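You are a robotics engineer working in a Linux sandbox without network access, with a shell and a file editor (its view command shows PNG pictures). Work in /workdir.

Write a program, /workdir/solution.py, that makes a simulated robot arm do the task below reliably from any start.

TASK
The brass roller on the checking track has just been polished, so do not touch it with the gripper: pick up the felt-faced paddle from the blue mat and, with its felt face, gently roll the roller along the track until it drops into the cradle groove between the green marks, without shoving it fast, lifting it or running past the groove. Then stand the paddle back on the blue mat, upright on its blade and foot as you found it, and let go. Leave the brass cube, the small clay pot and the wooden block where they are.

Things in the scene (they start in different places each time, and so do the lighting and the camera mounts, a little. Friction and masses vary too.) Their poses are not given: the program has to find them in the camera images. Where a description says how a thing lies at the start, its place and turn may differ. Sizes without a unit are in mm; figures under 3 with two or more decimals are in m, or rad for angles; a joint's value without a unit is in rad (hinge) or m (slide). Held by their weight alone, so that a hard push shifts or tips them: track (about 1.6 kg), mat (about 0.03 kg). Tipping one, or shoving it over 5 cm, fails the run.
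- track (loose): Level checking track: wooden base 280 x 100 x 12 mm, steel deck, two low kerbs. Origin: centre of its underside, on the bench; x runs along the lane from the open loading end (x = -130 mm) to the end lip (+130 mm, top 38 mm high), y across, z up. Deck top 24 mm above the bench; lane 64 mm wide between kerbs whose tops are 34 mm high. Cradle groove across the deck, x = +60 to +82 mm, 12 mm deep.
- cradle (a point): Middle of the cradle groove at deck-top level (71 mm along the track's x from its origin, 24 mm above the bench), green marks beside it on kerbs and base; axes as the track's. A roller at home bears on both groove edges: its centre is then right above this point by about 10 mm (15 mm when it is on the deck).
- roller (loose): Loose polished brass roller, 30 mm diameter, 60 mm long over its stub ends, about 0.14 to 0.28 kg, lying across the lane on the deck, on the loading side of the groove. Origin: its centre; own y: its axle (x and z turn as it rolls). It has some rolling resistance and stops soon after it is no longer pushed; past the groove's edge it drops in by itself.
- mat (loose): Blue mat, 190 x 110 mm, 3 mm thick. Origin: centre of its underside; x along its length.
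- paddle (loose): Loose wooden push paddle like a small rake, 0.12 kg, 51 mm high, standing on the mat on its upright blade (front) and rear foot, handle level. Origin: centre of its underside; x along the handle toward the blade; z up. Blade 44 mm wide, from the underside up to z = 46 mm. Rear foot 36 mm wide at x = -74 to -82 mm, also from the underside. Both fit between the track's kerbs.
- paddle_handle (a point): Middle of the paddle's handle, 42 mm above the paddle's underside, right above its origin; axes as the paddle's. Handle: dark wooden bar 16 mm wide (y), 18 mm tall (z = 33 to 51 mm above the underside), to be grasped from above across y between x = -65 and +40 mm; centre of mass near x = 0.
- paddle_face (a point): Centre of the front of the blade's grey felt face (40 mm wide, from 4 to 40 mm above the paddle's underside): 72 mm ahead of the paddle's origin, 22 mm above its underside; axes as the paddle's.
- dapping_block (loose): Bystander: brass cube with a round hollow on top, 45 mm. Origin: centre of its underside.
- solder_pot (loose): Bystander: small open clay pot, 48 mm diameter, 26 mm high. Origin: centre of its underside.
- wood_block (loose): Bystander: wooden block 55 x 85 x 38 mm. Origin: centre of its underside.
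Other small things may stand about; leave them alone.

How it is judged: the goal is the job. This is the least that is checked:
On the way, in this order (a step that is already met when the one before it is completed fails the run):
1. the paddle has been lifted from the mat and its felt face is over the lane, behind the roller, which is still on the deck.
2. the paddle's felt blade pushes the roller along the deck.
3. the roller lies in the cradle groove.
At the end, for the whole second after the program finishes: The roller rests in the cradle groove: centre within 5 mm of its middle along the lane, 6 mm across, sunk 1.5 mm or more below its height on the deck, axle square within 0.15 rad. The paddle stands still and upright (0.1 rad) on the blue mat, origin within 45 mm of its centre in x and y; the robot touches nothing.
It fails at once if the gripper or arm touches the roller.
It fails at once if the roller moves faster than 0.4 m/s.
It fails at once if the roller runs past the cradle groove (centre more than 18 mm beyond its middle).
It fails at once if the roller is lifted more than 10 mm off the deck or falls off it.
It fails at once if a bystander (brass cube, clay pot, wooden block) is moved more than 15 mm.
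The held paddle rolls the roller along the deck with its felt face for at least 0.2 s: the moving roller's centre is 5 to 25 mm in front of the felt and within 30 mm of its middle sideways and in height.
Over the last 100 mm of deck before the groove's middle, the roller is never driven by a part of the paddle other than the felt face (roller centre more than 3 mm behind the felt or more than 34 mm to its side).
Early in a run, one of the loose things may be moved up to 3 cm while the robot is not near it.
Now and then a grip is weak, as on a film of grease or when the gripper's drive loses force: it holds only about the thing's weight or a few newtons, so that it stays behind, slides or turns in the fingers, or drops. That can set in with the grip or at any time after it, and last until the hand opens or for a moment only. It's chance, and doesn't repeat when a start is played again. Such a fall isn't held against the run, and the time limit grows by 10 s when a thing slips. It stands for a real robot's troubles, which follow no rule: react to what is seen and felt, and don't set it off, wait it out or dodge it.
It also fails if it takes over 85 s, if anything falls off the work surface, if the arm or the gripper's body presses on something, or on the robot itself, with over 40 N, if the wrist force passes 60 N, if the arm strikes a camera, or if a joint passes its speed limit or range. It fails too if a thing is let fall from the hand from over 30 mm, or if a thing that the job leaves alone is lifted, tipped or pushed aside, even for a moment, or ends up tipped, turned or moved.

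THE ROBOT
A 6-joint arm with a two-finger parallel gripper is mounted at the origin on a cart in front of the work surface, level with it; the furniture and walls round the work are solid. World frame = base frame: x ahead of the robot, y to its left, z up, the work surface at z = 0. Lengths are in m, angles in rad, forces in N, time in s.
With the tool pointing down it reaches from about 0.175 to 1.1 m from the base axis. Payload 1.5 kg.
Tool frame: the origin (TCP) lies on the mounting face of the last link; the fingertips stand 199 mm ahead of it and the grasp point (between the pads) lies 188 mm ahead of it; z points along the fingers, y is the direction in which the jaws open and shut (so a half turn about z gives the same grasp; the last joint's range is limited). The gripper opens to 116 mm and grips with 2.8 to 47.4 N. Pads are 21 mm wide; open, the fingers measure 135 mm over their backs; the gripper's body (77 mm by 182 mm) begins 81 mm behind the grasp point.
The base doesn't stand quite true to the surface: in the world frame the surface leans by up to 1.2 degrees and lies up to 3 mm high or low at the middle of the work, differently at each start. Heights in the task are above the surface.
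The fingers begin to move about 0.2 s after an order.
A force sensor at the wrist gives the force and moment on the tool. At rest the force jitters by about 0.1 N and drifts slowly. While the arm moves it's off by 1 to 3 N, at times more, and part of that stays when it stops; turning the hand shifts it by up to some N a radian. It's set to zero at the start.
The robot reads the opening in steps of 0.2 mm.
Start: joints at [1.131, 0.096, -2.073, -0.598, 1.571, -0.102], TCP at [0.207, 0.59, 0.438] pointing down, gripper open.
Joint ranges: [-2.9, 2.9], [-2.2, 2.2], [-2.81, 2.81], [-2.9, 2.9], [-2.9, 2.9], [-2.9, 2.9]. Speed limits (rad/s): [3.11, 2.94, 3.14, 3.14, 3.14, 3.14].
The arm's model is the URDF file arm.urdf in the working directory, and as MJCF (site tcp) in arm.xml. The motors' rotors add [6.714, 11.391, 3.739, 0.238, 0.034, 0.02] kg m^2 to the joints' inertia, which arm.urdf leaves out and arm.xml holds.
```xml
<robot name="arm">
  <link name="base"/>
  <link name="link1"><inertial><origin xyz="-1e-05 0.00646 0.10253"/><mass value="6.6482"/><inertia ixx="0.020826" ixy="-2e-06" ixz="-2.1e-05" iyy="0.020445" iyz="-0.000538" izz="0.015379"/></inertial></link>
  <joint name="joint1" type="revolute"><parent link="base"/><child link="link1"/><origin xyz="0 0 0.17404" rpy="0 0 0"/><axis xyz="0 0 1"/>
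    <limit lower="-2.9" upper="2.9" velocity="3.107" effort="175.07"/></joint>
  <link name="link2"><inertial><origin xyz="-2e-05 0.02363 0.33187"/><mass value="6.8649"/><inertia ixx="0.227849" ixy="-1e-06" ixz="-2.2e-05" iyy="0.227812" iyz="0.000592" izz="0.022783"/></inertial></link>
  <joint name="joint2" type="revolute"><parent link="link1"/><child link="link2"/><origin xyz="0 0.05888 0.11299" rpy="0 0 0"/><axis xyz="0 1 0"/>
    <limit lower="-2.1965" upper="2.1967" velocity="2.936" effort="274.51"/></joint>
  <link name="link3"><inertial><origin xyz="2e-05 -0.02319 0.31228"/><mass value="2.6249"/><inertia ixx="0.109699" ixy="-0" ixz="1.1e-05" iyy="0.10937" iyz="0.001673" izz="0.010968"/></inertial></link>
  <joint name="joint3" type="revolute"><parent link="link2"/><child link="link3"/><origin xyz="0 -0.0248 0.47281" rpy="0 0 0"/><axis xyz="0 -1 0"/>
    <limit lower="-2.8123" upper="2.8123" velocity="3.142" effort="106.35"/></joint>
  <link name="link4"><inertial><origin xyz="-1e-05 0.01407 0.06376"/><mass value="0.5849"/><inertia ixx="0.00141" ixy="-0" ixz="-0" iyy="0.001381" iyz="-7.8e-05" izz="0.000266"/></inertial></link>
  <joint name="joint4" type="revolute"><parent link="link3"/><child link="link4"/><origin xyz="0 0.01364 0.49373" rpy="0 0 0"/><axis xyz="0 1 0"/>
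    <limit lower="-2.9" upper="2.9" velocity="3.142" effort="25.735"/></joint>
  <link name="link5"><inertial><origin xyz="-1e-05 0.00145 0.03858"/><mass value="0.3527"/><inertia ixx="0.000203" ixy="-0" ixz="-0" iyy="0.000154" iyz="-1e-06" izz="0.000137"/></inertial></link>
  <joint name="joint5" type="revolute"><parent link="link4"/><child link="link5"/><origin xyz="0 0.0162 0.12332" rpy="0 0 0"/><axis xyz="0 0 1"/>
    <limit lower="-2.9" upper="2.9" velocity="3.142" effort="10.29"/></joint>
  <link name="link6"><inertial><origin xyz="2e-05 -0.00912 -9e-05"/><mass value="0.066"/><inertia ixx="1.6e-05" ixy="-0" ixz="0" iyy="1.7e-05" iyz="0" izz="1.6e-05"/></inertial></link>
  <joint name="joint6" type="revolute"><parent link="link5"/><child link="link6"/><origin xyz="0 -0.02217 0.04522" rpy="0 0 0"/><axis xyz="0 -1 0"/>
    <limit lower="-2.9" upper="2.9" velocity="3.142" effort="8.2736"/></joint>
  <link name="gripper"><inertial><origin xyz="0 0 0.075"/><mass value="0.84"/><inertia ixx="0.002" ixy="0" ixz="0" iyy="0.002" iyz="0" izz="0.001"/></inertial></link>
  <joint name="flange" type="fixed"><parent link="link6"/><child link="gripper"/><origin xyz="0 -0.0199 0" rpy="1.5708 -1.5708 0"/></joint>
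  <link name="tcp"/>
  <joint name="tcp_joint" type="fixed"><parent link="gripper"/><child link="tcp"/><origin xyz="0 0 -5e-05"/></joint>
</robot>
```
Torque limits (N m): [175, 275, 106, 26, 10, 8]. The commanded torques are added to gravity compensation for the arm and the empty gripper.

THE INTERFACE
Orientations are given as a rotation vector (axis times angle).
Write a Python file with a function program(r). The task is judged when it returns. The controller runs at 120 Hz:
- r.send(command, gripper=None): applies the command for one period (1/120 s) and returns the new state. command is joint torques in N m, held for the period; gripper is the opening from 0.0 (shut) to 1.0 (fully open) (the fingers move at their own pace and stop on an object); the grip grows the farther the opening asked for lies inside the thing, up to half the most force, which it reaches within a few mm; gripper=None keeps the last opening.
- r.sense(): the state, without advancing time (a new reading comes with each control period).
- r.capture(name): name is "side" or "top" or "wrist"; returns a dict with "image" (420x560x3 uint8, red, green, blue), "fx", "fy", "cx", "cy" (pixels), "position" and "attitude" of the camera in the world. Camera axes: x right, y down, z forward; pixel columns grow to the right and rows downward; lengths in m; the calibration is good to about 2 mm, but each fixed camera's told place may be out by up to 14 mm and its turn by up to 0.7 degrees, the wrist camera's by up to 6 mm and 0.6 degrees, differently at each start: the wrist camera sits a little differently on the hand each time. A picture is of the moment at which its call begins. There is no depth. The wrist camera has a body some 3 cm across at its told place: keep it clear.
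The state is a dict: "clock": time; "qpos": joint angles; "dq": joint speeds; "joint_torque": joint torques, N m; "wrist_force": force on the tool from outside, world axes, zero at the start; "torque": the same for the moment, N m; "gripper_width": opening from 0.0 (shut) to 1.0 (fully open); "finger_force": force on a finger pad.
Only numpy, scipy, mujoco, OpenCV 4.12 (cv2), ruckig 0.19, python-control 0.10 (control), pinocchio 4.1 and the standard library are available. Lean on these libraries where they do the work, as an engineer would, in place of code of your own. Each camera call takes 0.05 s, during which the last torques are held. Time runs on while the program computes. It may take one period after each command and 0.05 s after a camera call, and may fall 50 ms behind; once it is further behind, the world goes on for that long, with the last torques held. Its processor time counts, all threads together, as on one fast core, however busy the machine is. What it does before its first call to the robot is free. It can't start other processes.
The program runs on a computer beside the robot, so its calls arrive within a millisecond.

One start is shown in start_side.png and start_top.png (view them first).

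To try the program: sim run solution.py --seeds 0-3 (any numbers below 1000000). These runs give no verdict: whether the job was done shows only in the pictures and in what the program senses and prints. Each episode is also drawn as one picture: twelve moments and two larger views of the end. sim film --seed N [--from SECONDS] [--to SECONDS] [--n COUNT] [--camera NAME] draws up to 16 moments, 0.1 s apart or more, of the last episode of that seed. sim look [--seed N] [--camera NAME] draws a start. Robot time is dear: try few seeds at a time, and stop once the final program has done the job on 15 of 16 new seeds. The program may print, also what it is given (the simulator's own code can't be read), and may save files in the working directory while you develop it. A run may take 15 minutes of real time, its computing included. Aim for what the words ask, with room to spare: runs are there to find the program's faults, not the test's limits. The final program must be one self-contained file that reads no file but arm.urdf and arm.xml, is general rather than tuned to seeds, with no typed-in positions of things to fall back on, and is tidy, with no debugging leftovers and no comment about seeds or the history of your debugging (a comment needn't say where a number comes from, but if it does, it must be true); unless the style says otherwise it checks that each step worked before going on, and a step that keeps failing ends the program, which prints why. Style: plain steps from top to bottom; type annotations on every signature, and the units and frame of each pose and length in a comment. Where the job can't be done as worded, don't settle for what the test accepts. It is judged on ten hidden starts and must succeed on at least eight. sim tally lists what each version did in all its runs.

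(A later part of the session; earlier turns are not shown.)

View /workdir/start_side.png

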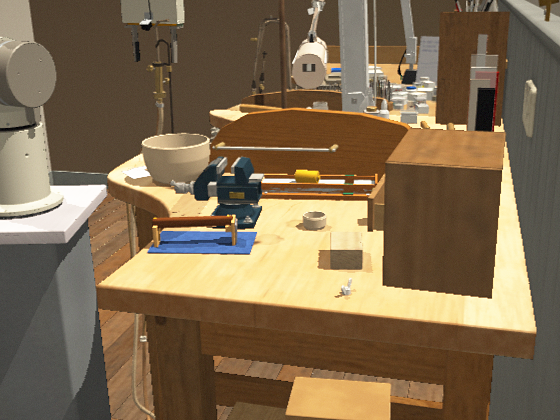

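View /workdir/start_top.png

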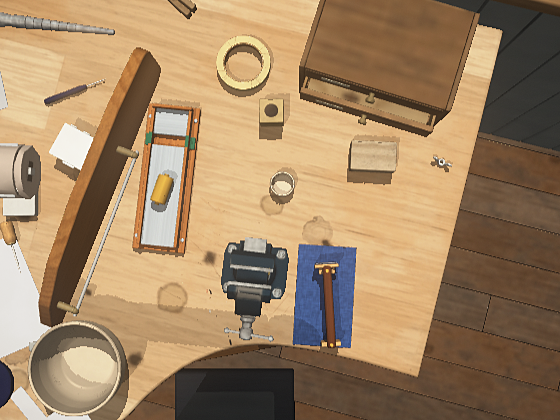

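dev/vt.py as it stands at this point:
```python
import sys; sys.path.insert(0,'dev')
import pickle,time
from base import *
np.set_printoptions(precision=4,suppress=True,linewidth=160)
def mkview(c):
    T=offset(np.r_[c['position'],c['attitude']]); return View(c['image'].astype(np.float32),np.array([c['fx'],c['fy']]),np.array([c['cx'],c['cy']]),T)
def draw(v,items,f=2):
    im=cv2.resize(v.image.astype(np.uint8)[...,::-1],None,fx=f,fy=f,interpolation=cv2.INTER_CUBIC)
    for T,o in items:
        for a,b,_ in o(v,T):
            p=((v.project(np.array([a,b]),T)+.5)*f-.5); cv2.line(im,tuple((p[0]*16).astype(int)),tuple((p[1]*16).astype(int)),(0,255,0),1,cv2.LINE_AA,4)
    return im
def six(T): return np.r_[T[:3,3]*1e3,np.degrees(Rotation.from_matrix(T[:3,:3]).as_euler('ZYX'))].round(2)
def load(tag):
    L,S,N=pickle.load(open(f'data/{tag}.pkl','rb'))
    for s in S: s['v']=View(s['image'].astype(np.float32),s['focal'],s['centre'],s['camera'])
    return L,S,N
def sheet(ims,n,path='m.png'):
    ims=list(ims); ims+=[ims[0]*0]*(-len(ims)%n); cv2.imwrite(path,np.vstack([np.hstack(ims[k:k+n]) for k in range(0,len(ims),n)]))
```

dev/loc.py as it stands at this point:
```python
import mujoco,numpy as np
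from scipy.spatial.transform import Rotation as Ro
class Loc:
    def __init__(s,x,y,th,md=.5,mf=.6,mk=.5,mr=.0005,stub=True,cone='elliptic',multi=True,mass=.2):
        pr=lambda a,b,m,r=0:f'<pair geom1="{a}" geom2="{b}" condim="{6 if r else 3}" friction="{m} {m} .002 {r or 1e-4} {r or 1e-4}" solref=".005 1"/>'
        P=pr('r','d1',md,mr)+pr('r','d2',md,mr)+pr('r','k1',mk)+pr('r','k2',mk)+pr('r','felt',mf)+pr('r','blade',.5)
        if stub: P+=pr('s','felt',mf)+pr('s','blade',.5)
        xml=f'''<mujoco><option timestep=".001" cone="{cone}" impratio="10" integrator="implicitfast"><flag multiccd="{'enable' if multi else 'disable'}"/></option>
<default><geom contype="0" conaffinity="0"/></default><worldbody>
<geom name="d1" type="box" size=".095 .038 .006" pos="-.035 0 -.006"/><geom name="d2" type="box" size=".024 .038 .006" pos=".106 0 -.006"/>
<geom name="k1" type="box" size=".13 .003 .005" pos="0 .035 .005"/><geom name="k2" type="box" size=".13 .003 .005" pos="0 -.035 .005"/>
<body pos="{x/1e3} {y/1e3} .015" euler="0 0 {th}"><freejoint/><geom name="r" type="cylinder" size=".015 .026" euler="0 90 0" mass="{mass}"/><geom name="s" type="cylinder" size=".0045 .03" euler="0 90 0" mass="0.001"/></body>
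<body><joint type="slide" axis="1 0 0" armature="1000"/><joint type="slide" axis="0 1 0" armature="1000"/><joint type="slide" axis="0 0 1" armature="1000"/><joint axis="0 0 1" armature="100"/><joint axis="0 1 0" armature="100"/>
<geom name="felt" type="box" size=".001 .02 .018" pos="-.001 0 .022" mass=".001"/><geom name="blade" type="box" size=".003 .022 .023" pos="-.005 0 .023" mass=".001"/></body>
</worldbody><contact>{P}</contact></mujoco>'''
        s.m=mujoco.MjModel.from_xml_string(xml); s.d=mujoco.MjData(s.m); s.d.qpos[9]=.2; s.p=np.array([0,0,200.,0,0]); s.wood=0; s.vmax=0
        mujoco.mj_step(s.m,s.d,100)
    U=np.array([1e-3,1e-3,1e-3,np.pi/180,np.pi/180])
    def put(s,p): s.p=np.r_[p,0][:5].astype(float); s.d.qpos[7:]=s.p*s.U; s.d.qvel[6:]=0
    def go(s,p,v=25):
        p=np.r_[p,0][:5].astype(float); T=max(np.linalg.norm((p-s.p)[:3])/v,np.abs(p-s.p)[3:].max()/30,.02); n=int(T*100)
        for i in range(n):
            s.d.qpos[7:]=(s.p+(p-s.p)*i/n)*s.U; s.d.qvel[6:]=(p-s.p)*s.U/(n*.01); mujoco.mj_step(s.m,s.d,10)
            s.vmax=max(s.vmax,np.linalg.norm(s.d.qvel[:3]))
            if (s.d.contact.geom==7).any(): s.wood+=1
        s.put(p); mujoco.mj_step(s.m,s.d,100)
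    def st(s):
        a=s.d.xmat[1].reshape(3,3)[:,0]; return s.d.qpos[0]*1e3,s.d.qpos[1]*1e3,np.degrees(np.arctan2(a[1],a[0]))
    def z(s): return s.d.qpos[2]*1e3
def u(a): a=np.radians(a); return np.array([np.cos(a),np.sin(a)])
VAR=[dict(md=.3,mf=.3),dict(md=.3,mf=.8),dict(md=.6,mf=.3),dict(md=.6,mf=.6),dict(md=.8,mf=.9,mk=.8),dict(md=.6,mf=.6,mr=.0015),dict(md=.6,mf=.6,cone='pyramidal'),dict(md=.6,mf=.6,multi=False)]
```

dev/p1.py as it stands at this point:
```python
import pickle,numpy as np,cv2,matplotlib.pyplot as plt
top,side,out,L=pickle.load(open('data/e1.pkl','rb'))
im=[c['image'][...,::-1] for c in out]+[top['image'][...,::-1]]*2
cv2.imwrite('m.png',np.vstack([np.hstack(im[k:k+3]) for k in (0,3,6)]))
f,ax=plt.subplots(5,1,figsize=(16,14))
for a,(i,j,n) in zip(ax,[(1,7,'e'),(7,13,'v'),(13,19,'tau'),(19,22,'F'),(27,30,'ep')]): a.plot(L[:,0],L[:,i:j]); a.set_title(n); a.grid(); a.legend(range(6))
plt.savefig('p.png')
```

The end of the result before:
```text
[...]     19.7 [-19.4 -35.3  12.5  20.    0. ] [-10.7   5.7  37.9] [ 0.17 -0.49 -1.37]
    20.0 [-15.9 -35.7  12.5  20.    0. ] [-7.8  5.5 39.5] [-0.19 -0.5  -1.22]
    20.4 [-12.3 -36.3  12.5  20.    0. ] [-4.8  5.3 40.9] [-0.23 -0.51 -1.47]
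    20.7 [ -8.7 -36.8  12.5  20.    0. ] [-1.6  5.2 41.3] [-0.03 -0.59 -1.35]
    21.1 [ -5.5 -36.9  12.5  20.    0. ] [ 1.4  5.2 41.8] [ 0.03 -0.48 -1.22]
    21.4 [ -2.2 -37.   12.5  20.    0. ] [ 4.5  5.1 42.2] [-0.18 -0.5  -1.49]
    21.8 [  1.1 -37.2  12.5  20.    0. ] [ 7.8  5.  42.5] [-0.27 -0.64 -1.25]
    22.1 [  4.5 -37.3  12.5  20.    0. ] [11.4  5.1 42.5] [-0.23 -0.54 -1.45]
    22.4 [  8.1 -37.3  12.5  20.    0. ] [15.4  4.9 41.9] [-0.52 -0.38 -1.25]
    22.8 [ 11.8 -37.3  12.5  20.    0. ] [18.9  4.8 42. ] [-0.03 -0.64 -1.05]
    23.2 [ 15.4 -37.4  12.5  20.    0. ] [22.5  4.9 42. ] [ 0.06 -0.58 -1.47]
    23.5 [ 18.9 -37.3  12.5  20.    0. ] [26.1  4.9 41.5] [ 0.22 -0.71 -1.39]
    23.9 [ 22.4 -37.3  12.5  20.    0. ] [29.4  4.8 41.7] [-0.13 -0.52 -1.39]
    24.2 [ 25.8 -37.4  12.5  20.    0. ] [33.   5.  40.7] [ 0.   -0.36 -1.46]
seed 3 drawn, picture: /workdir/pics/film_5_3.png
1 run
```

```bash
cd /workdir; cat > dev/t7.py <<'E'
from vt import *
L,S,N=load(sys.argv[1]); T=N['track']; ims=[]
S=[s for s in S if s['t']>=N['rec'][0][0]-.2]
for k in eval(sys.argv[2]):
    v=S[k]['v']; t=time.time(); x,y,th=spot_roller(v,T); t=time.time()-t; R=T@pose(x,y,DECK+RADIUS,th)
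    im=draw(v,[(R,roller_outline),(T,track_outline)],3)[:520,620:1220].copy(); cv2.putText(im,'%d: %.1f %.1f %.1f %.0fms'%(k,x*1e3,y*1e3,np.degrees(th),t*1e3),(5,25),0,.8,(255,0,0),2); ims.append(im)
sheet(ims,3)
E
python dev/t7.py e2 "[1,5,6,7,9,12,15,18,28]"
```

View /workdir/m.png

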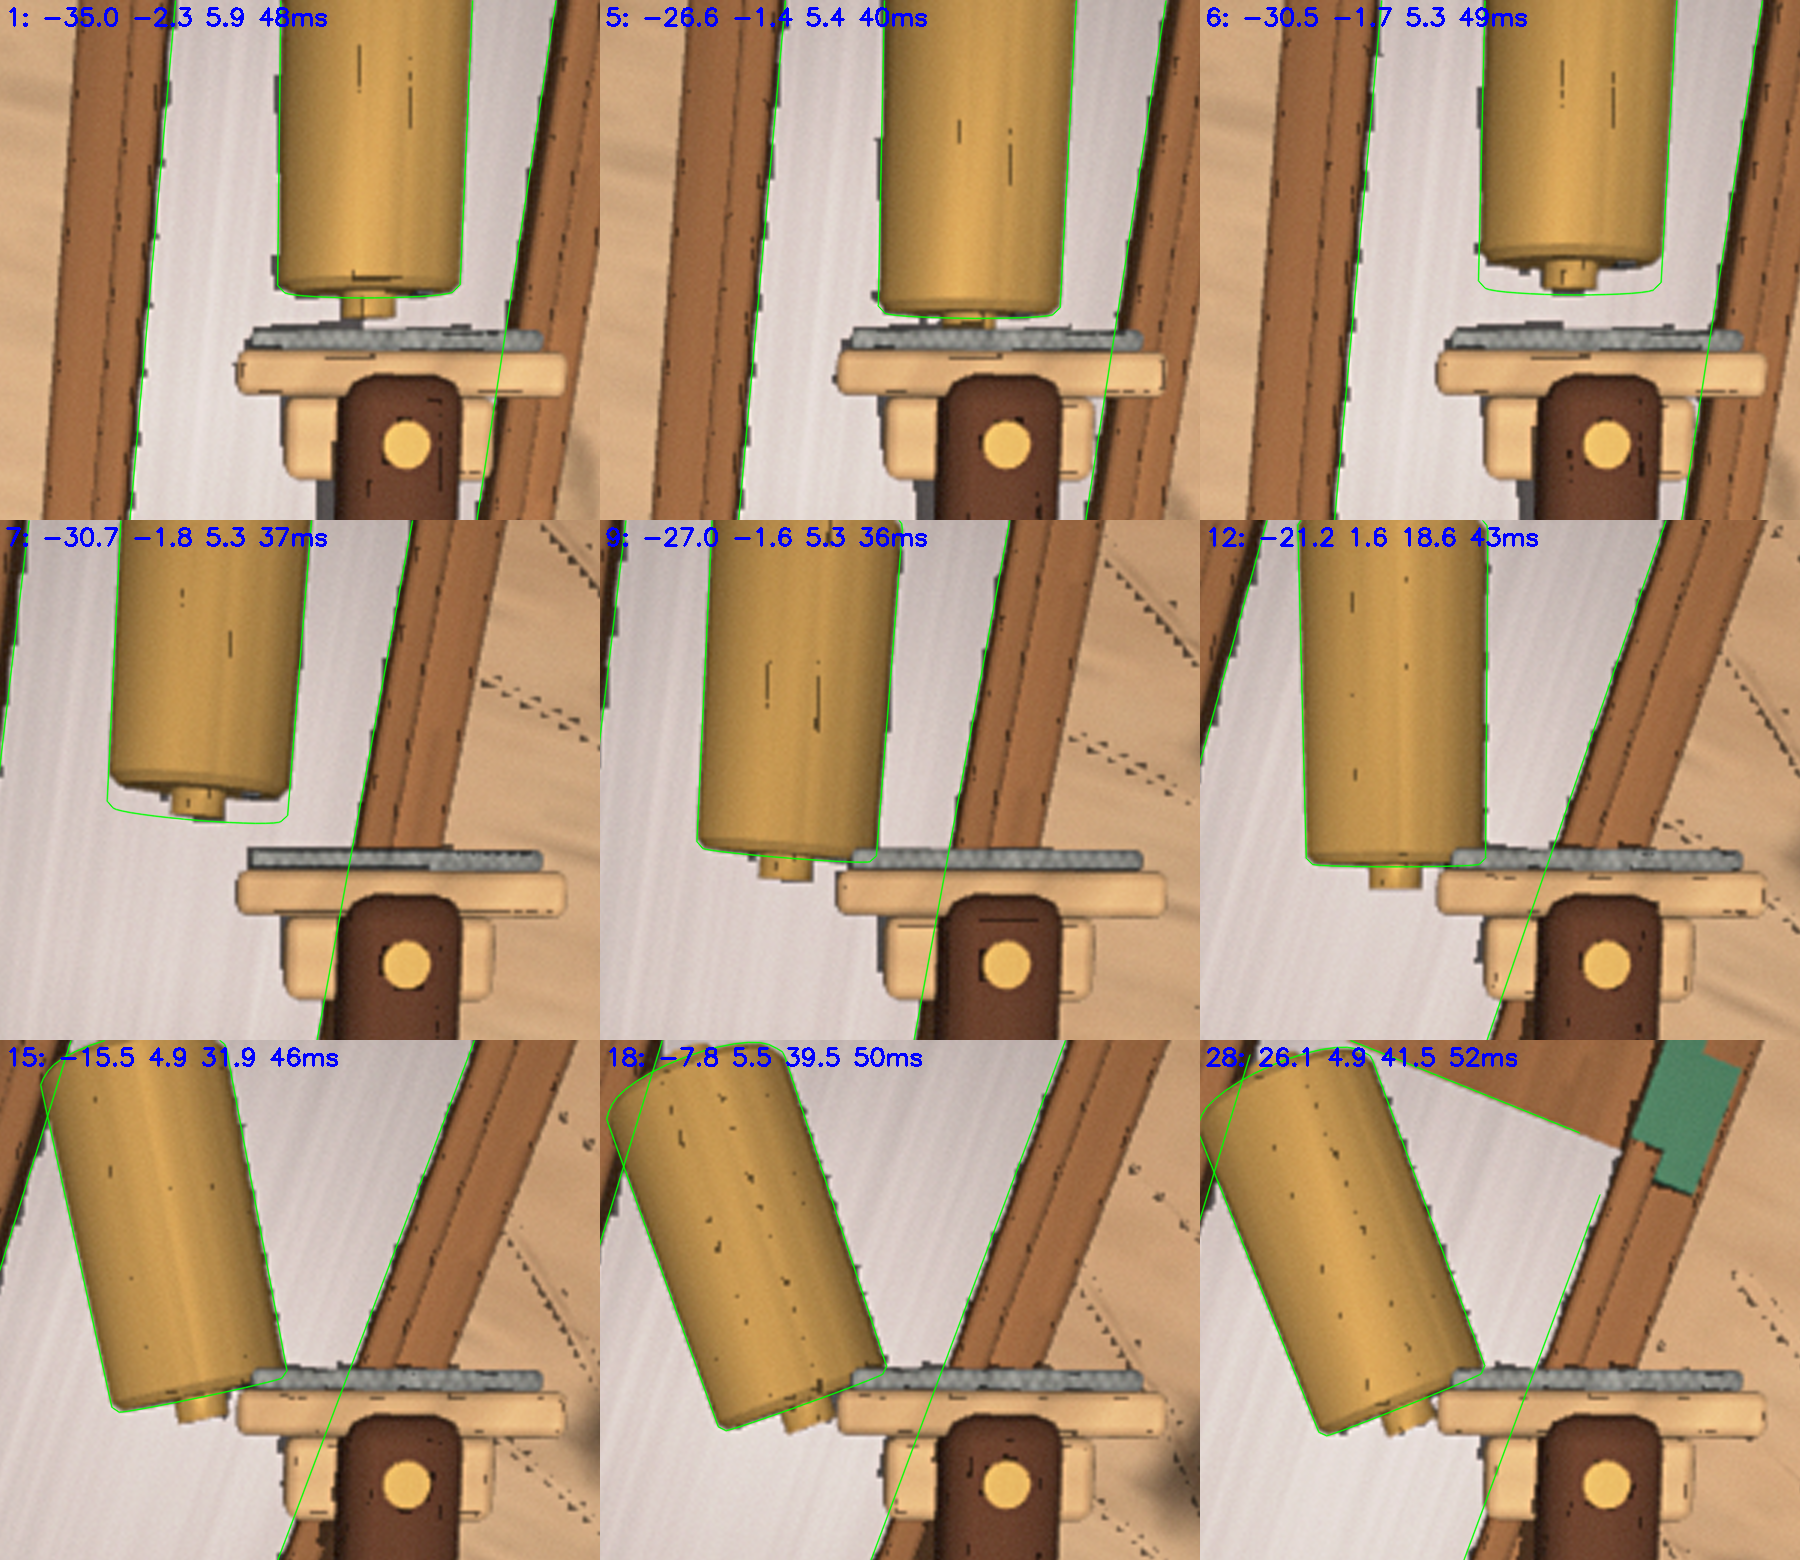

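```bash
cd /workdir; python - <<'E'
s=open('dev/loc.py').read()
s=s.replace("mass=.2):","mass=.2,seg=1,imp=10,hl=26):")
s=s.replace("P=pr('r','d1',md,mr)+pr('r','d2',md,mr)+","P=''.join(pr(f'c{i}',d,md,mr) for i in range(seg) for d in ('d1','d2'))+")
s=s.replace("        xml=f","        C=''.join(f'<geom name=\"c{i}\" type=\"cylinder\" size=\".015 {hl/1e3/seg}\" pos=\"{hl/1e3*((2*i+1)/seg-1)} 0 0\" euler=\"0 90 0\" mass=\"0\"/>' for i in range(seg))\n        xml=f")
s=s.replace('mass="0.001"/></body>','mass="0.001"/>{C}</body>').replace('impratio="10"','impratio="{imp}"')
s=s.replace("s.wood=0;","s.wood=0; s.bl=s.m.geom('blade').id;").replace("geom==7","geom==s.bl")
open('dev/loc.py','w').write(s)
E
cat > dev/l2.py <<'E'
from loc import *
import pickle,itertools
from multiprocessing import Pool
rec=pickle.load(open('data/e2.pkl','rb'))[2]['rec'][9:]
def run(k):
    L=Loc(-27,-1.6,5.3,**k); L.put(rec[0][1]+[0.7,0,0,0,0]); o=[]
    for t,p,v,s,f in rec[1:]: L.go(p+[0.7,0,0,0,0],v); o.append(L.st())
    o=np.array(o); return np.sqrt(((o-np.array([r[3] for r in rec[1:]]))**2).mean()),k,o[[2,6,10,-1]].round(1).tolist()
K=[dict(md=md,mf=mf,mk=mk,mr=mr,seg=seg,hl=hl,cone=cone,multi=multi) for md in (.3,.6,.9) for mf in (.3,.6,1.) for mk in (.2,.5) for mr in (.0003,.001) for seg,hl,multi in ((1,26,True),(1,26,False),(3,26,True),(1,15,True)) for cone in ('elliptic','pyramidal')]
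with Pool(4) as p: R=sorted(p.map(run,K),key=lambda r:r[0])
print([rec[1:][i][3].round(1) for i in (2,6,10,-1)])
for r in R[:25]: print('%.2f'%r[0],*r[1].values(),r[2])
E
time python dev/l2.py
```

```text
[array([-21.2,   1.6,  18.6]), array([-13.5,   5.8,  36.1]), array([-1.6,  5.2, 41.3]), array([33. ,  5. , 40.7])]
1.36 0.9 0.3 0.5 0.0003 1 15 elliptic True [[-20.8, 0.7, 20.3], [-12.3, 5.0, 35.3], [0.2, 4.6, 39.1], [34.2, 4.4, 40.4]]
1.44 0.9 0.3 0.2 0.0003 1 15 elliptic True [[-20.8, 0.7, 20.3], [-12.3, 5.0, 35.3], [0.3, 4.6, 39.0], [34.3, 4.4, 40.2]]
1.44 0.9 0.3 0.5 0.001 1 15 elliptic True [[-20.6, 0.4, 20.2], [-11.7, 4.4, 34.0], [0.2, 4.6, 39.1], [34.2, 4.4, 40.4]]
1.52 0.9 0.3 0.2 0.001 1 15 elliptic True [[-20.6, 0.4, 20.2], [-11.7, 4.4, 34.0], [0.3, 4.6, 39.0], [34.3, 4.4, 40.1]]
1.52 0.6 0.3 0.5 0.0003 1 15 elliptic True [[-20.4, 0.7, 18.2], [-11.4, 4.1, 33.1], [0.3, 4.6, 39.0], [34.2, 4.4, 40.3]]
1.56 0.3 0.3 0.5 0.0003 1 15 elliptic True [[-20.7, 1.6, 18.1], [-11.8, 5.1, 32.5], [0.3, 4.6, 39.0], [34.3, 4.4, 40.2]]
1.56 0.6 0.3 0.2 0.0003 1 15 elliptic True [[-20.4, 0.7, 18.2], [-11.4, 4.1, 33.1], [0.3, 4.6, 39.0], [34.3, 4.4, 40.2]]
1.57 0.3 0.3 0.5 0.001 1 15 elliptic True [[-20.6, 1.4, 18.1], [-11.8, 4.9, 32.6], [0.4, 4.6, 39.0], [34.3, 4.4, 40.1]]
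1.57 0.6 0.3 0.5 0.001 1 15 elliptic True [[-20.4, 0.6, 18.2], [-11.2, 3.9, 32.7], [0.3, 4.6, 39.1], [34.2, 4.4, 40.4]]
1.62 0.6 0.3 0.2 0.001 1 15 elliptic True [[-20.4, 0.6, 18.2], [-11.2, 3.9, 32.7], [0.3, 4.6, 39.0], [34.3, 4.4, 40.3]]
1.67 0.3 0.3 0.2 0.0003 1 15 elliptic True [[-20.7, 1.6, 18.1], [-11.8, 5.1, 32.5], [0.4, 4.6, 38.9], [34.4, 4.4, 40.1]]
1.74 0.3 0.3 0.2 0.001 1 15 elliptic True [[-20.6, 1.4, 18.1], [-11.8, 4.9, 32.6], [0.5, 4.7, 38.1], [34.4, 4.4, 40.1]]
1.81 0.6 1.0 0.5 0.0003 1 26 pyramidal False [[-20.8, 2.7, 21.6], [-11.7, 5.0, 35.0], [1.0, 4.7, 38.6], [34.6, 4.4, 39.9]]
1.90 0.3 0.3 0.5 0.001 1 15 pyramidal True [[-21.2, 1.3, 22.0], [-11.2, 4.1, 31.9], [0.4, 4.6, 38.8], [34.8, 4.0, 39.1]]
1.96 0.6 1.0 0.5 0.001 1 26 pyramidal False [[-21.3, 3.2, 23.3], [-12.6, 5.1, 36.0], [0.4, 4.6, 38.8], [34.4, 4.4, 40.0]]
1.98 0.6 1.0 0.2 0.0003 1 26 pyramidal False [[-20.8, 2.7, 21.6], [-11.5, 4.9, 34.7], [1.3, 4.7, 38.4], [34.9, 4.4, 39.7]]
2.10 0.3 0.3 0.5 0.0003 1 15 pyramidal True [[-21.3, 1.5, 22.3], [-10.9, 3.9, 31.3], [0.5, 4.5, 38.6], [34.6, 4.2, 39.5]]
2.13 0.6 1.0 0.2 0.001 1 26 pyramidal False [[-21.3, 3.2, 23.3], [-12.1, 5.2, 35.8], [1.0, 4.6, 38.4], [35.1, 4.4, 39.6]]
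2.19 0.3 0.3 0.2 0.0003 1 15 pyramidal True [[-21.3, 1.5, 22.3], [-10.9, 3.9, 31.3], [0.7, 4.4, 38.3], [34.6, 4.2, 39.6]]
2.22 0.3 0.3 0.5 0.0003 3 26 elliptic True [[-20.2, 1.2, 16.9], [-10.7, 4.3, 29.0], [0.4, 4.6, 38.9], [34.4, 4.3, 40.1]]
2.24 0.3 0.3 0.2 0.001 1 15 pyramidal True [[-21.2, 1.3, 22.0], [-11.2, 4.1, 31.9], [0.7, 4.8, 37.0], [34.6, 4.2, 39.7]]
2.27 0.6 0.6 0.5 0.0003 1 26 pyramidal False [[-23.3, 8.3, 22.7], [-11.6, 4.7, 34.3], [0.6, 4.6, 38.7], [34.8, 4.4, 39.8]]
2.27 0.6 0.6 0.5 0.001 1 26 pyramidal False [[-23.7, 7.8, 23.7], [-12.3, 5.2, 35.9], [0.4, 4.6, 38.9], [34.4, 4.3, 40.0]]
2.27 0.3 0.6 0.5 0.001 1 15 pyramidal True [[-20.5, 1.3, 18.2], [-10.8, 4.4, 29.4], [0.9, 4.5, 37.3], [34.4, 4.3, 40.0]]
2.30 0.3 1.0 0.5 0.0003 1 26 pyramidal False [[-21.7, 3.5, 24.6], [-11.8, 5.2, 35.6], [1.1, 4.6, 38.5], [35.0, 4.4, 39.7]]

real	0m30.680s
user	1m54.815s
sys	0m0.370s
```

```bash
cd /workdir; cat > dev/t8.py <<'E'
from vt import *
import matplotlib.pyplot as plt
top,side,out,L=pickle.load(open('data/e1.pkl','rb'))
L,S,N=load('e2'); T=N['track']
V=[mkview(out[0]),mkview(out[4]),mkview(out[1])]
f,ax=plt.subplots(2,4,figsize=(22,13))
for a,z in zip(ax.flat,(.01,.04,.07,.09,.105,.12,.14,.16)):
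    X,Y=np.meshgrid(np.arange(-200,150,.5)/1e3,np.arange(-220,180,.5)/1e3,indexing='ij')
    im=[cv2.remap(v.image.mean(2),v.project(np.dstack([X,Y,X*0+z]),T).astype(np.float32),None,cv2.INTER_LINEAR) for v in V]
    a.imshow(((np.dstack(im)/255)**.6).clip(0,1),origin='lower',extent=[-220,180,-200,150]); a.invert_xaxis(); a.set_title(z); a.grid(alpha=.3)
plt.tight_layout();plt.savefig('p.png',dpi=90)
E
python dev/t8.py
```

View /workdir/p.png

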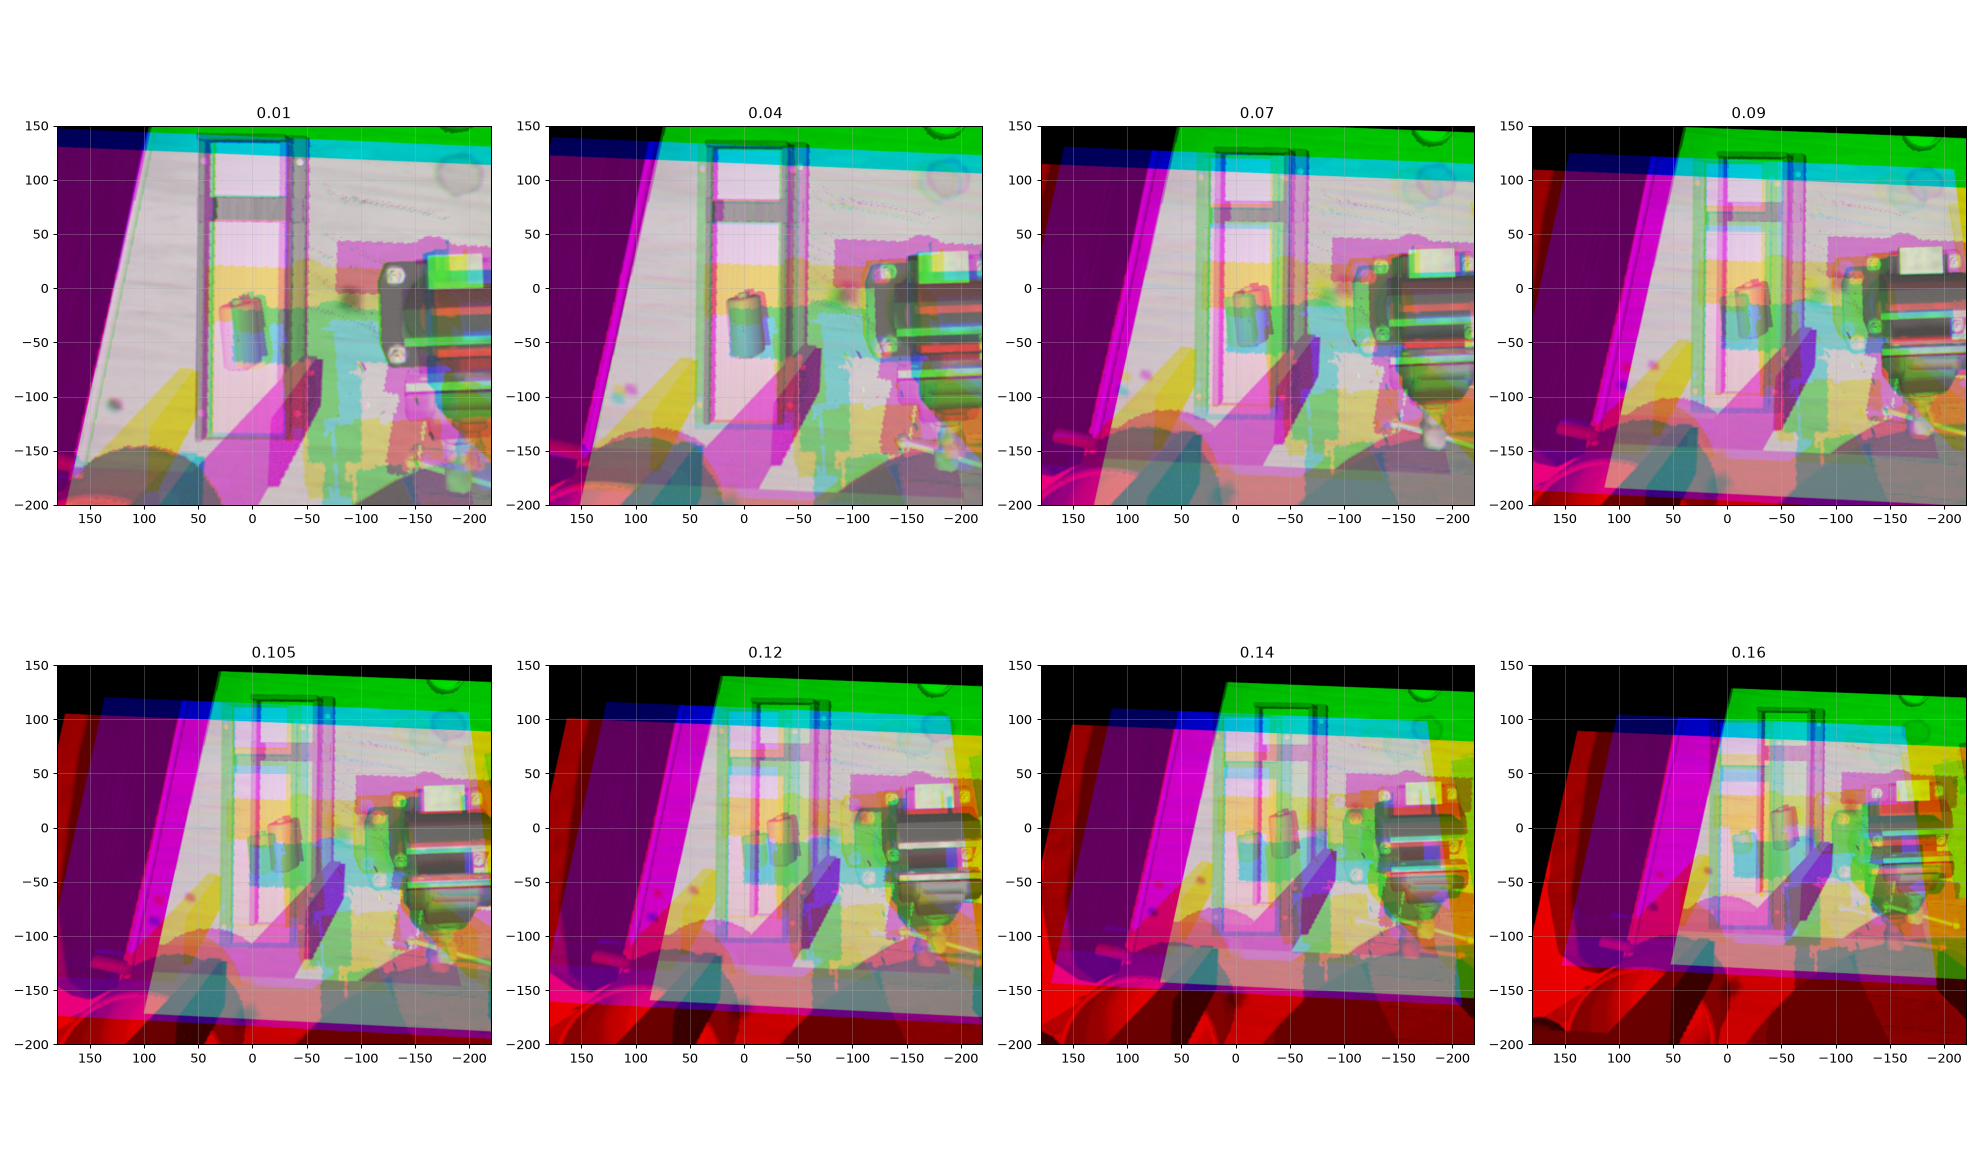

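```bash
cd /workdir; mkdir -p looks; ids=(1 2 3 4 5 6); for s in 0 1 2 3 4 5; do cp pics/look_$((s+1)).png looks/$s.png; done; for s in $(seq 6 23); do cp pics/look_$((s+2)).png looks/$s.png; done; for s in $(seq 24 79); do f=$(sim look --seed $s --camera top | awk '{print $2}'); cp $f looks/$s.png; done
cat > dev/t9.py <<'E'
from vt import *
import matplotlib.pyplot as plt
top,side,out,L=pickle.load(open('data/e1.pkl','rb'))
ref=cv2.imread('looks/3.png'); sift=cv2.SIFT_create(contrastThreshold=.01); k0,d0=sift.detectAndCompute(ref,None); acc=[];rows=[]
for s in range(80):
    im=cv2.imread(f'looks/{s}.png'); k,d=sift.detectAndCompute(im,None)
    m=[a for a,b in cv2.BFMatcher().knnMatch(d,d0,2) if a.distance<.75*b.distance]
    H,_=cv2.findHomography(np.float32([k[a.queryIdx].pt for a in m]),np.float32([k0[a.trainIdx].pt for a in m]),cv2.RANSAC,1.5)
    w=cv2.warpPerspective(im,H,(560,420)); acc.append(w); c=dict(top); c['image']=w[...,::-1]; v=mkview(c)
    try:
        T=spot_track(v);M=spot_mat(v);P=spot_paddle(v,M@pose(z=.003));R=spot_roller(v,T)
        rows.append((s,T,M,P,R)); print(s,six(T)[[0,1,3]],six(M)[[0,1,3]],six(inverse(M)@P)[[0,1,3]],(np.array(R)*[1e3,1e3,57.3]).round(1))
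    except Failure as e: print(s,e)
pickle.dump((rows,np.median(acc,0)),open('data/rows.pkl','wb'))
plt.figure(figsize=(19,14)); plt.imshow(np.median(acc,0).astype(np.uint8)[...,::-1])
for s,T,M,P,R in rows:
    x=R[0]-(.025 if abs(R[2]-1.57)<.5 else .036); p=v.project(np.array([[x,0,.05],[x-.154,0,.05],[x-.154,.018,.05],[x-.154,-.018,.05]]),T); plt.plot(*p.T,'b' if abs(R[2]-1.57)<.5 else 'r',lw=.8); plt.text(*p[2],s,fontsize=8)
    plt.plot(*v.project(np.array([[.08,0,.05],[-.08,0,.05]]),P).T,'g',lw=.6)
plt.xlim(0,460);plt.ylim(430,80);plt.tight_layout();plt.savefig('p.png')
E
python dev/t9.py
```

View /workdir/p.png

```text
0 [633.03  27.03 -22.24] [ 490.33 -287.17  -22.5 ] [-13.57 -17.66 174.43] [-10.3   1.   89.9]
1 [633.36  11.11 -20.54] [ 460.2  -322.09    4.99] [-10.55  -3.49  -5.82] [-28.2  -0.7  90.2]
2 [593.29  13.44 -20.65] [ 505.76 -267.23  -16.1 ] [-2.06  7.38  2.37] [-27.1   1.7  90. ]
3 [538.85  52.47  -9.41] [ 490.56 -274.74    0.81] [-2.68  3.59  7.71] [-35.1  -2.6   5.7]
4 [627.29  56.54 -20.68] [ 547.32 -256.83   -0.8 ] [-2.8  11.67 -2.24] [-26.6  -0.8  90.1]
5 [616.47  21.21 -16.21] [ 484.84 -277.36  -12.12] [4.42 3.92 2.71] [-41.2   0.   10.6]
6 [574.02  29.48 -14.  ] [ 523.33 -322.88   16.08] [-10.27  19.09   5.03] [-11.    0.7   2.9]
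7 [579.08  19.74 -17.41] [ 426.8  -378.47  -10.12] [-5.97 -3.76  1.05] [-51.    0.   90.3]
8 [603.06   6.56 -20.83] [ 506.5  -344.25  -18.09] [ 6.8  -3.9  -5.05] [-51.6  -0.1  91.2]
9 [566.35  30.32  -4.9 ] [ 511.84 -314.28  -19.91] [-9.46 13.4   4.86] [ 8.8 -4.5  9.3]
10 [630.     7.41 -19.2 ] [ 459.43 -350.82   -7.28] [0.9  9.43 7.37] [-71.5   7.    1.5]
11 [542.18  53.68 -22.17] [ 470.9  -251.02    0.66] [ 3.17 -8.74  4.97] [-63.3   0.8  89.8]
12 [546.61  59.64 -18.58] [ 464.1  -249.25    1.88] [ -8.55 -10.14  -0.71] [-47.1  -0.1  89.3]
13 [649.87  -4.27 -16.74] [ 555.01 -332.54   14.24] [-9.35 -2.59 -1.44] [-69.5   0.5  89.3]
14 [580.15  45.97  -2.98] [ 442.27 -375.    -20.13] [2.24 8.68 0.22] [ 8.6 -2.1  7.3]
15 [616.75  38.16 -21.63] [ 455.59 -298.18   15.83] [  -8.94    6.13 -176.74] [-32.1   0.9  13.7]
16 [624.94  23.7  -14.72] [ 521.67 -324.42    8.92] [-6.91  7.1   8.38] [-59.   -1.7   9. ]
17 [657.11  36.35 -14.22] [ 475.81 -302.6     4.92] [  -8.57   16.75 -179.33] [-58.4   0.8  89.7]
18 [603.27   1.37 -20.89] [ 548.23 -248.18   10.83] [ -7.   -19.23 175.54] [ 2.7  0.4 90.3]
19 [564.    55.51 -21.4 ] [ 455.08 -319.54   -2.92] [-2.2   4.22  2.21] [-49.7   0.1  91.4]
20 [592.1   38.18 -10.4 ] [ 474.06 -298.44  -10.21] [ -5.73 -17.68   5.47] [-43.    0.   89.4]
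21 [601.6   63.22 -20.65] [ 529.18 -357.87    7.74] [  -6.84   13.38 -173.1 ] [-25.6   0.2  88.2]
22 [618.41  28.03  -7.64] [ 538.48 -317.07  -20.55] [-1.84 -7.34  5.21] [-39.    0.5  90. ]
23 [560.59  22.8  -20.12] [ 455.54 -304.68   -6.98] [-9.05 -2.15 -1.83] [-22.3   0.6  91. ]
24 [567.33  15.62 -11.11] [ 464.35 -345.28   -4.04] [  7.66 -19.94   1.91] [-30.9   0.   88.3]
25 [648.8  -14.16 -14.39] [ 531.31 -259.58   19.08] [-3.73 10.74  0.92] [-75.8   1.4  90.4]
26 [531.71  38.42  -6.32] [ 420.26 -297.85   -7.12] [-11.49   3.13 175.73] [-9.6 -0.3 91.2]
27 [631.39  46.07 -15.24] [ 517.63 -385.12  -14.61] [  -7.5     6.43 -166.37] [-1.4 -0.2 89.8]
28 [589.27  56.65 -21.99] [ 423.14 -317.68   14.62] [  6.01 -17.99  -2.68] [-71.9  -0.3  88.5]
29 [640.91  33.64 -16.57] [ 471.35 -369.89    5.38] [ 7.7  -5.61  4.02] [-65.1  -0.4  89.9]
30 [604.95  38.21  -9.14] [ 462.48 -335.65    6.56] [ 7.81 -4.84  4.71] [23.7 -5.4  3.3]
31 [648.43  23.75 -11.93] [ 447.88 -329.97   22.2 ] [ 3.96 11.59 -9.56] [3.1 2.5 4.4]
32 [626.38   0.24 -15.19] [ 491.89 -275.98    2.12] [ 2.05 -6.09  1.46] [-20.7   0.4  89.6]
33 [623.45   3.23 -16.96] [ 440.1  -347.23  -20.98] [-8.46 -6.19  4.67] [-29.   -0.1  90.6]
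34 [630.98  21.21  -7.77] [ 545.34 -271.22    8.16] [  4.02 -13.29   8.61] [-37.1   0.3  90.2]
35 [592.96  26.15  -1.08] [ 452.23 -373.75  -15.41] [ 8.51 -5.91 -7.89] [-87.4   3.4  11.3]
36 [627.34  27.37 -13.57] [ 437.32 -314.87   -4.05] [ 2.9  16.76 -3.87] [-21.1  -0.1  88.6]
37 [645.32   6.64  -6.55] [ 510.69 -269.02    9.26] [ -6.23 -15.04  -5.09] [-50.3   0.8  89.8]
38 [609.35   6.26  -8.23] [ 425.18 -352.28  -19.53] [3.78 7.32 0.38] [-0.9  1.6 90.5]
39 [541.61  40.48 -15.49] [ 445.58 -323.19    7.2 ] [ -6.28 -10.31  -0.3 ] [-28.3   0.7  90.1]
40 [615.8   -9.25 -21.27] [ 481.13 -323.23  -17.88] [  2.24 -18.19  -3.12] [-20.    0.9  89.9]
41 [599.28  49.18  -6.84] [ 522.76 -323.63  -18.57] [ 7.65 16.8  -6.27] [-28.2  -0.6  89.5]
42 [569.43  12.94  -6.71] [ 458.92 -313.48   19.58] [  -5.02   10.91 -177.45] [-67.8   0.9  90.6]
43 [554.45  12.42  -3.47] [ 422.74 -343.68   18.09] [ 3.11 22.5  -3.  ] [-18.   -0.5 172.4]
44 [544.88  31.02  -0.61] [ 490.88 -311.39   -4.02] [ 7.93 16.67 -8.26] [-62.9  -0.2  89.5]
45 [641.08  25.78  -4.27] [ 560.95 -282.87   15.65] [ 4.15  1.68 -0.53] [-33.7  -0.1  13.9]
46 [568.79  52.04  -8.44] [ 442.63 -271.08    0.02] [  5.65 -19.27   4.77] [-39.9  -6.4   2.6]
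47 [652.81  39.95 -20.19] [ 561.98 -338.51   13.28] [ 2.38 18.64  0.5 ] [-29.6  -2.6   1.4]
48 [541.18  29.7   -6.67] [ 455.99 -307.18  -18.99] [-0.98 -5.43 -2.51] [-40.    3.1 175.4]
49 [631.89  18.11  -8.35] [ 549.59 -350.95    5.75] [ 21.71 -12.7  -11.98] [-22.4  -1.4  87.7]
50 [545.69  72.98 -17.25] [ 470.44 -308.34   15.41] [7.79 9.49 3.4 ] [-45.3   1.7  91.8]
51 [553.56  86.06 -17.61] [ 483.55 -362.58   13.39] [-7.64 10.05  8.46] [ 0.5 -2.7  0.2]
52 [562.17  68.59 -22.52] [ 456.95 -274.75   -0.84] [ -8.55 -17.02  -7.47] [-55.4   0.6 174.8]
53 [620.51  38.88  -1.33] [ 569.46 -266.92   -8.99] [1.5  5.17 4.8 ] [-68.1   0.2  89.5]
54 [549.39  24.13  -9.48] [ 459.63 -365.37    9.78] [ -7.77 -14.    -1.86] [-47.6   1.2   7.6]
55 [628.11  63.28 -17.5 ] [ 508.18 -357.5     4.67] [-8.6  -7.9   8.15] [-36.2   0.2  89.5]
56 [655.62   2.46  -5.96] [ 545.67 -256.12    4.54] [  6.8  -18.18   8.3 ] [-32.1  -0.4  90.3]
57 [605.94  55.88 -14.84] [ 501.95 -387.7    -0.82] [ 8.74 18.82  2.64] [-48.1  -4.9 174.8]
58 [641.24  44.59 -17.7 ] [ 467.17 -284.23  -10.43] [ -6.54 -10.41 176.13] [-7.2 -1.5 88.4]
59 [616.77  26.98 -14.03] [ 520.11 -288.76    9.5 ] [-8.58 -0.3  -6.77] [-67.9   0.2  14.7]
60 [635.94  -7.09  -0.08] [ 437.47 -386.06  -22.43] [ -9.14   5.93 172.22] [-10.9  -5.    0.1]
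61 [532.02  25.07  -6.52] [ 434.36 -277.61    4.78] [ 0.74  5.97 -0.55] [-40.5   0.3  90.5]
62 [628.96  13.96 -16.23] [ 531.77 -364.97  -22.1 ] [  5.21   1.09 -10.02] [-19.    0.5  91.2]
63 [596.54  22.4  -11.14] [ 493.09 -369.91   -0.47] [-6.98 -5.98 -3.14] [-60.6  -0.9  91.7]
64 [613.6   43.66 -15.41] [ 483.26 -278.38    2.5 ] [  2.51 -18.05   1.11] [-43.4   2.  174.4]
65 [631.62  -9.83 -17.52] [ 413.3  -279.49  -21.56] [  -1.95    0.34 -174.3 ] [19.8 -6.3  5. ]
66 [603.69  33.72  -8.25] [ 516.   -341.51    1.29] [-8.56  9.32 -2.99] [-37.3   0.7  90.7]
67 [559.1   54.53 -16.12] [ 443.25 -352.89  -22.55] [ 4.71 14.67  3.81] [-27.9   1.   90. ]
68 [633.85  51.26  -8.44] [ 531.03 -321.82   11.17] [ 8.05  2.05 -8.52] [-8.9 -4.4  0.5]
69 [636.12  16.63  -5.83] [ 533.73 -389.81    9.44] [  -3.42    5.97 -165.64] [-36.9  -0.   88.5]
70 [579.92  34.18  -0.53] [ 532.8  -320.13   -7.18] [ -7.11 -18.39  -3.07] [-16.1   0.1  90. ]
71 the blue mat is not in sight
72 [560.41  73.01 -20.04] [ 500.58 -278.29   -6.86] [  6.56 -18.91  -0.37] [-17.9  -0.9  89.6]
73 [532.37  28.64   0.  ] [ 438.87 -299.2   -18.15] [-0.95 10.2  -5.42] [-52.6  -3.2   0.5]
74 [594.53  15.74  -7.34] [ 525.41 -272.93   21.28] [ 1.96 18.93 -8.32] [-29.4   0.3  89.2]
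75 [525.33  49.71  -7.09] [ 431.77 -331.84   14.83] [-10.05 -15.98   8.96] [-1.5 -0.1 88.3]
76 [651.28  17.76 -22.07] [ 524.23 -334.51   -9.69] [-0.73 -4.98 -3.63] [-1.3  1.2 89.6]
77 [640.29  -3.68 -15.1 ] [ 536.24 -256.94    4.69] [-8.34 -5.99  8.24] [-42.   -2.6 170. ]
78 [650.87  25.47 -21.97] [ 566.   -247.11    6.31] [-2.68  9.3   3.13] [-33.7  -0.1  89.4]
79 [602.73  77.7  -21.94] [ 498.53 -376.46    5.35] [ -8.41 -18.43  -7.7 ] [-67.7  -0.9  91. ]
```

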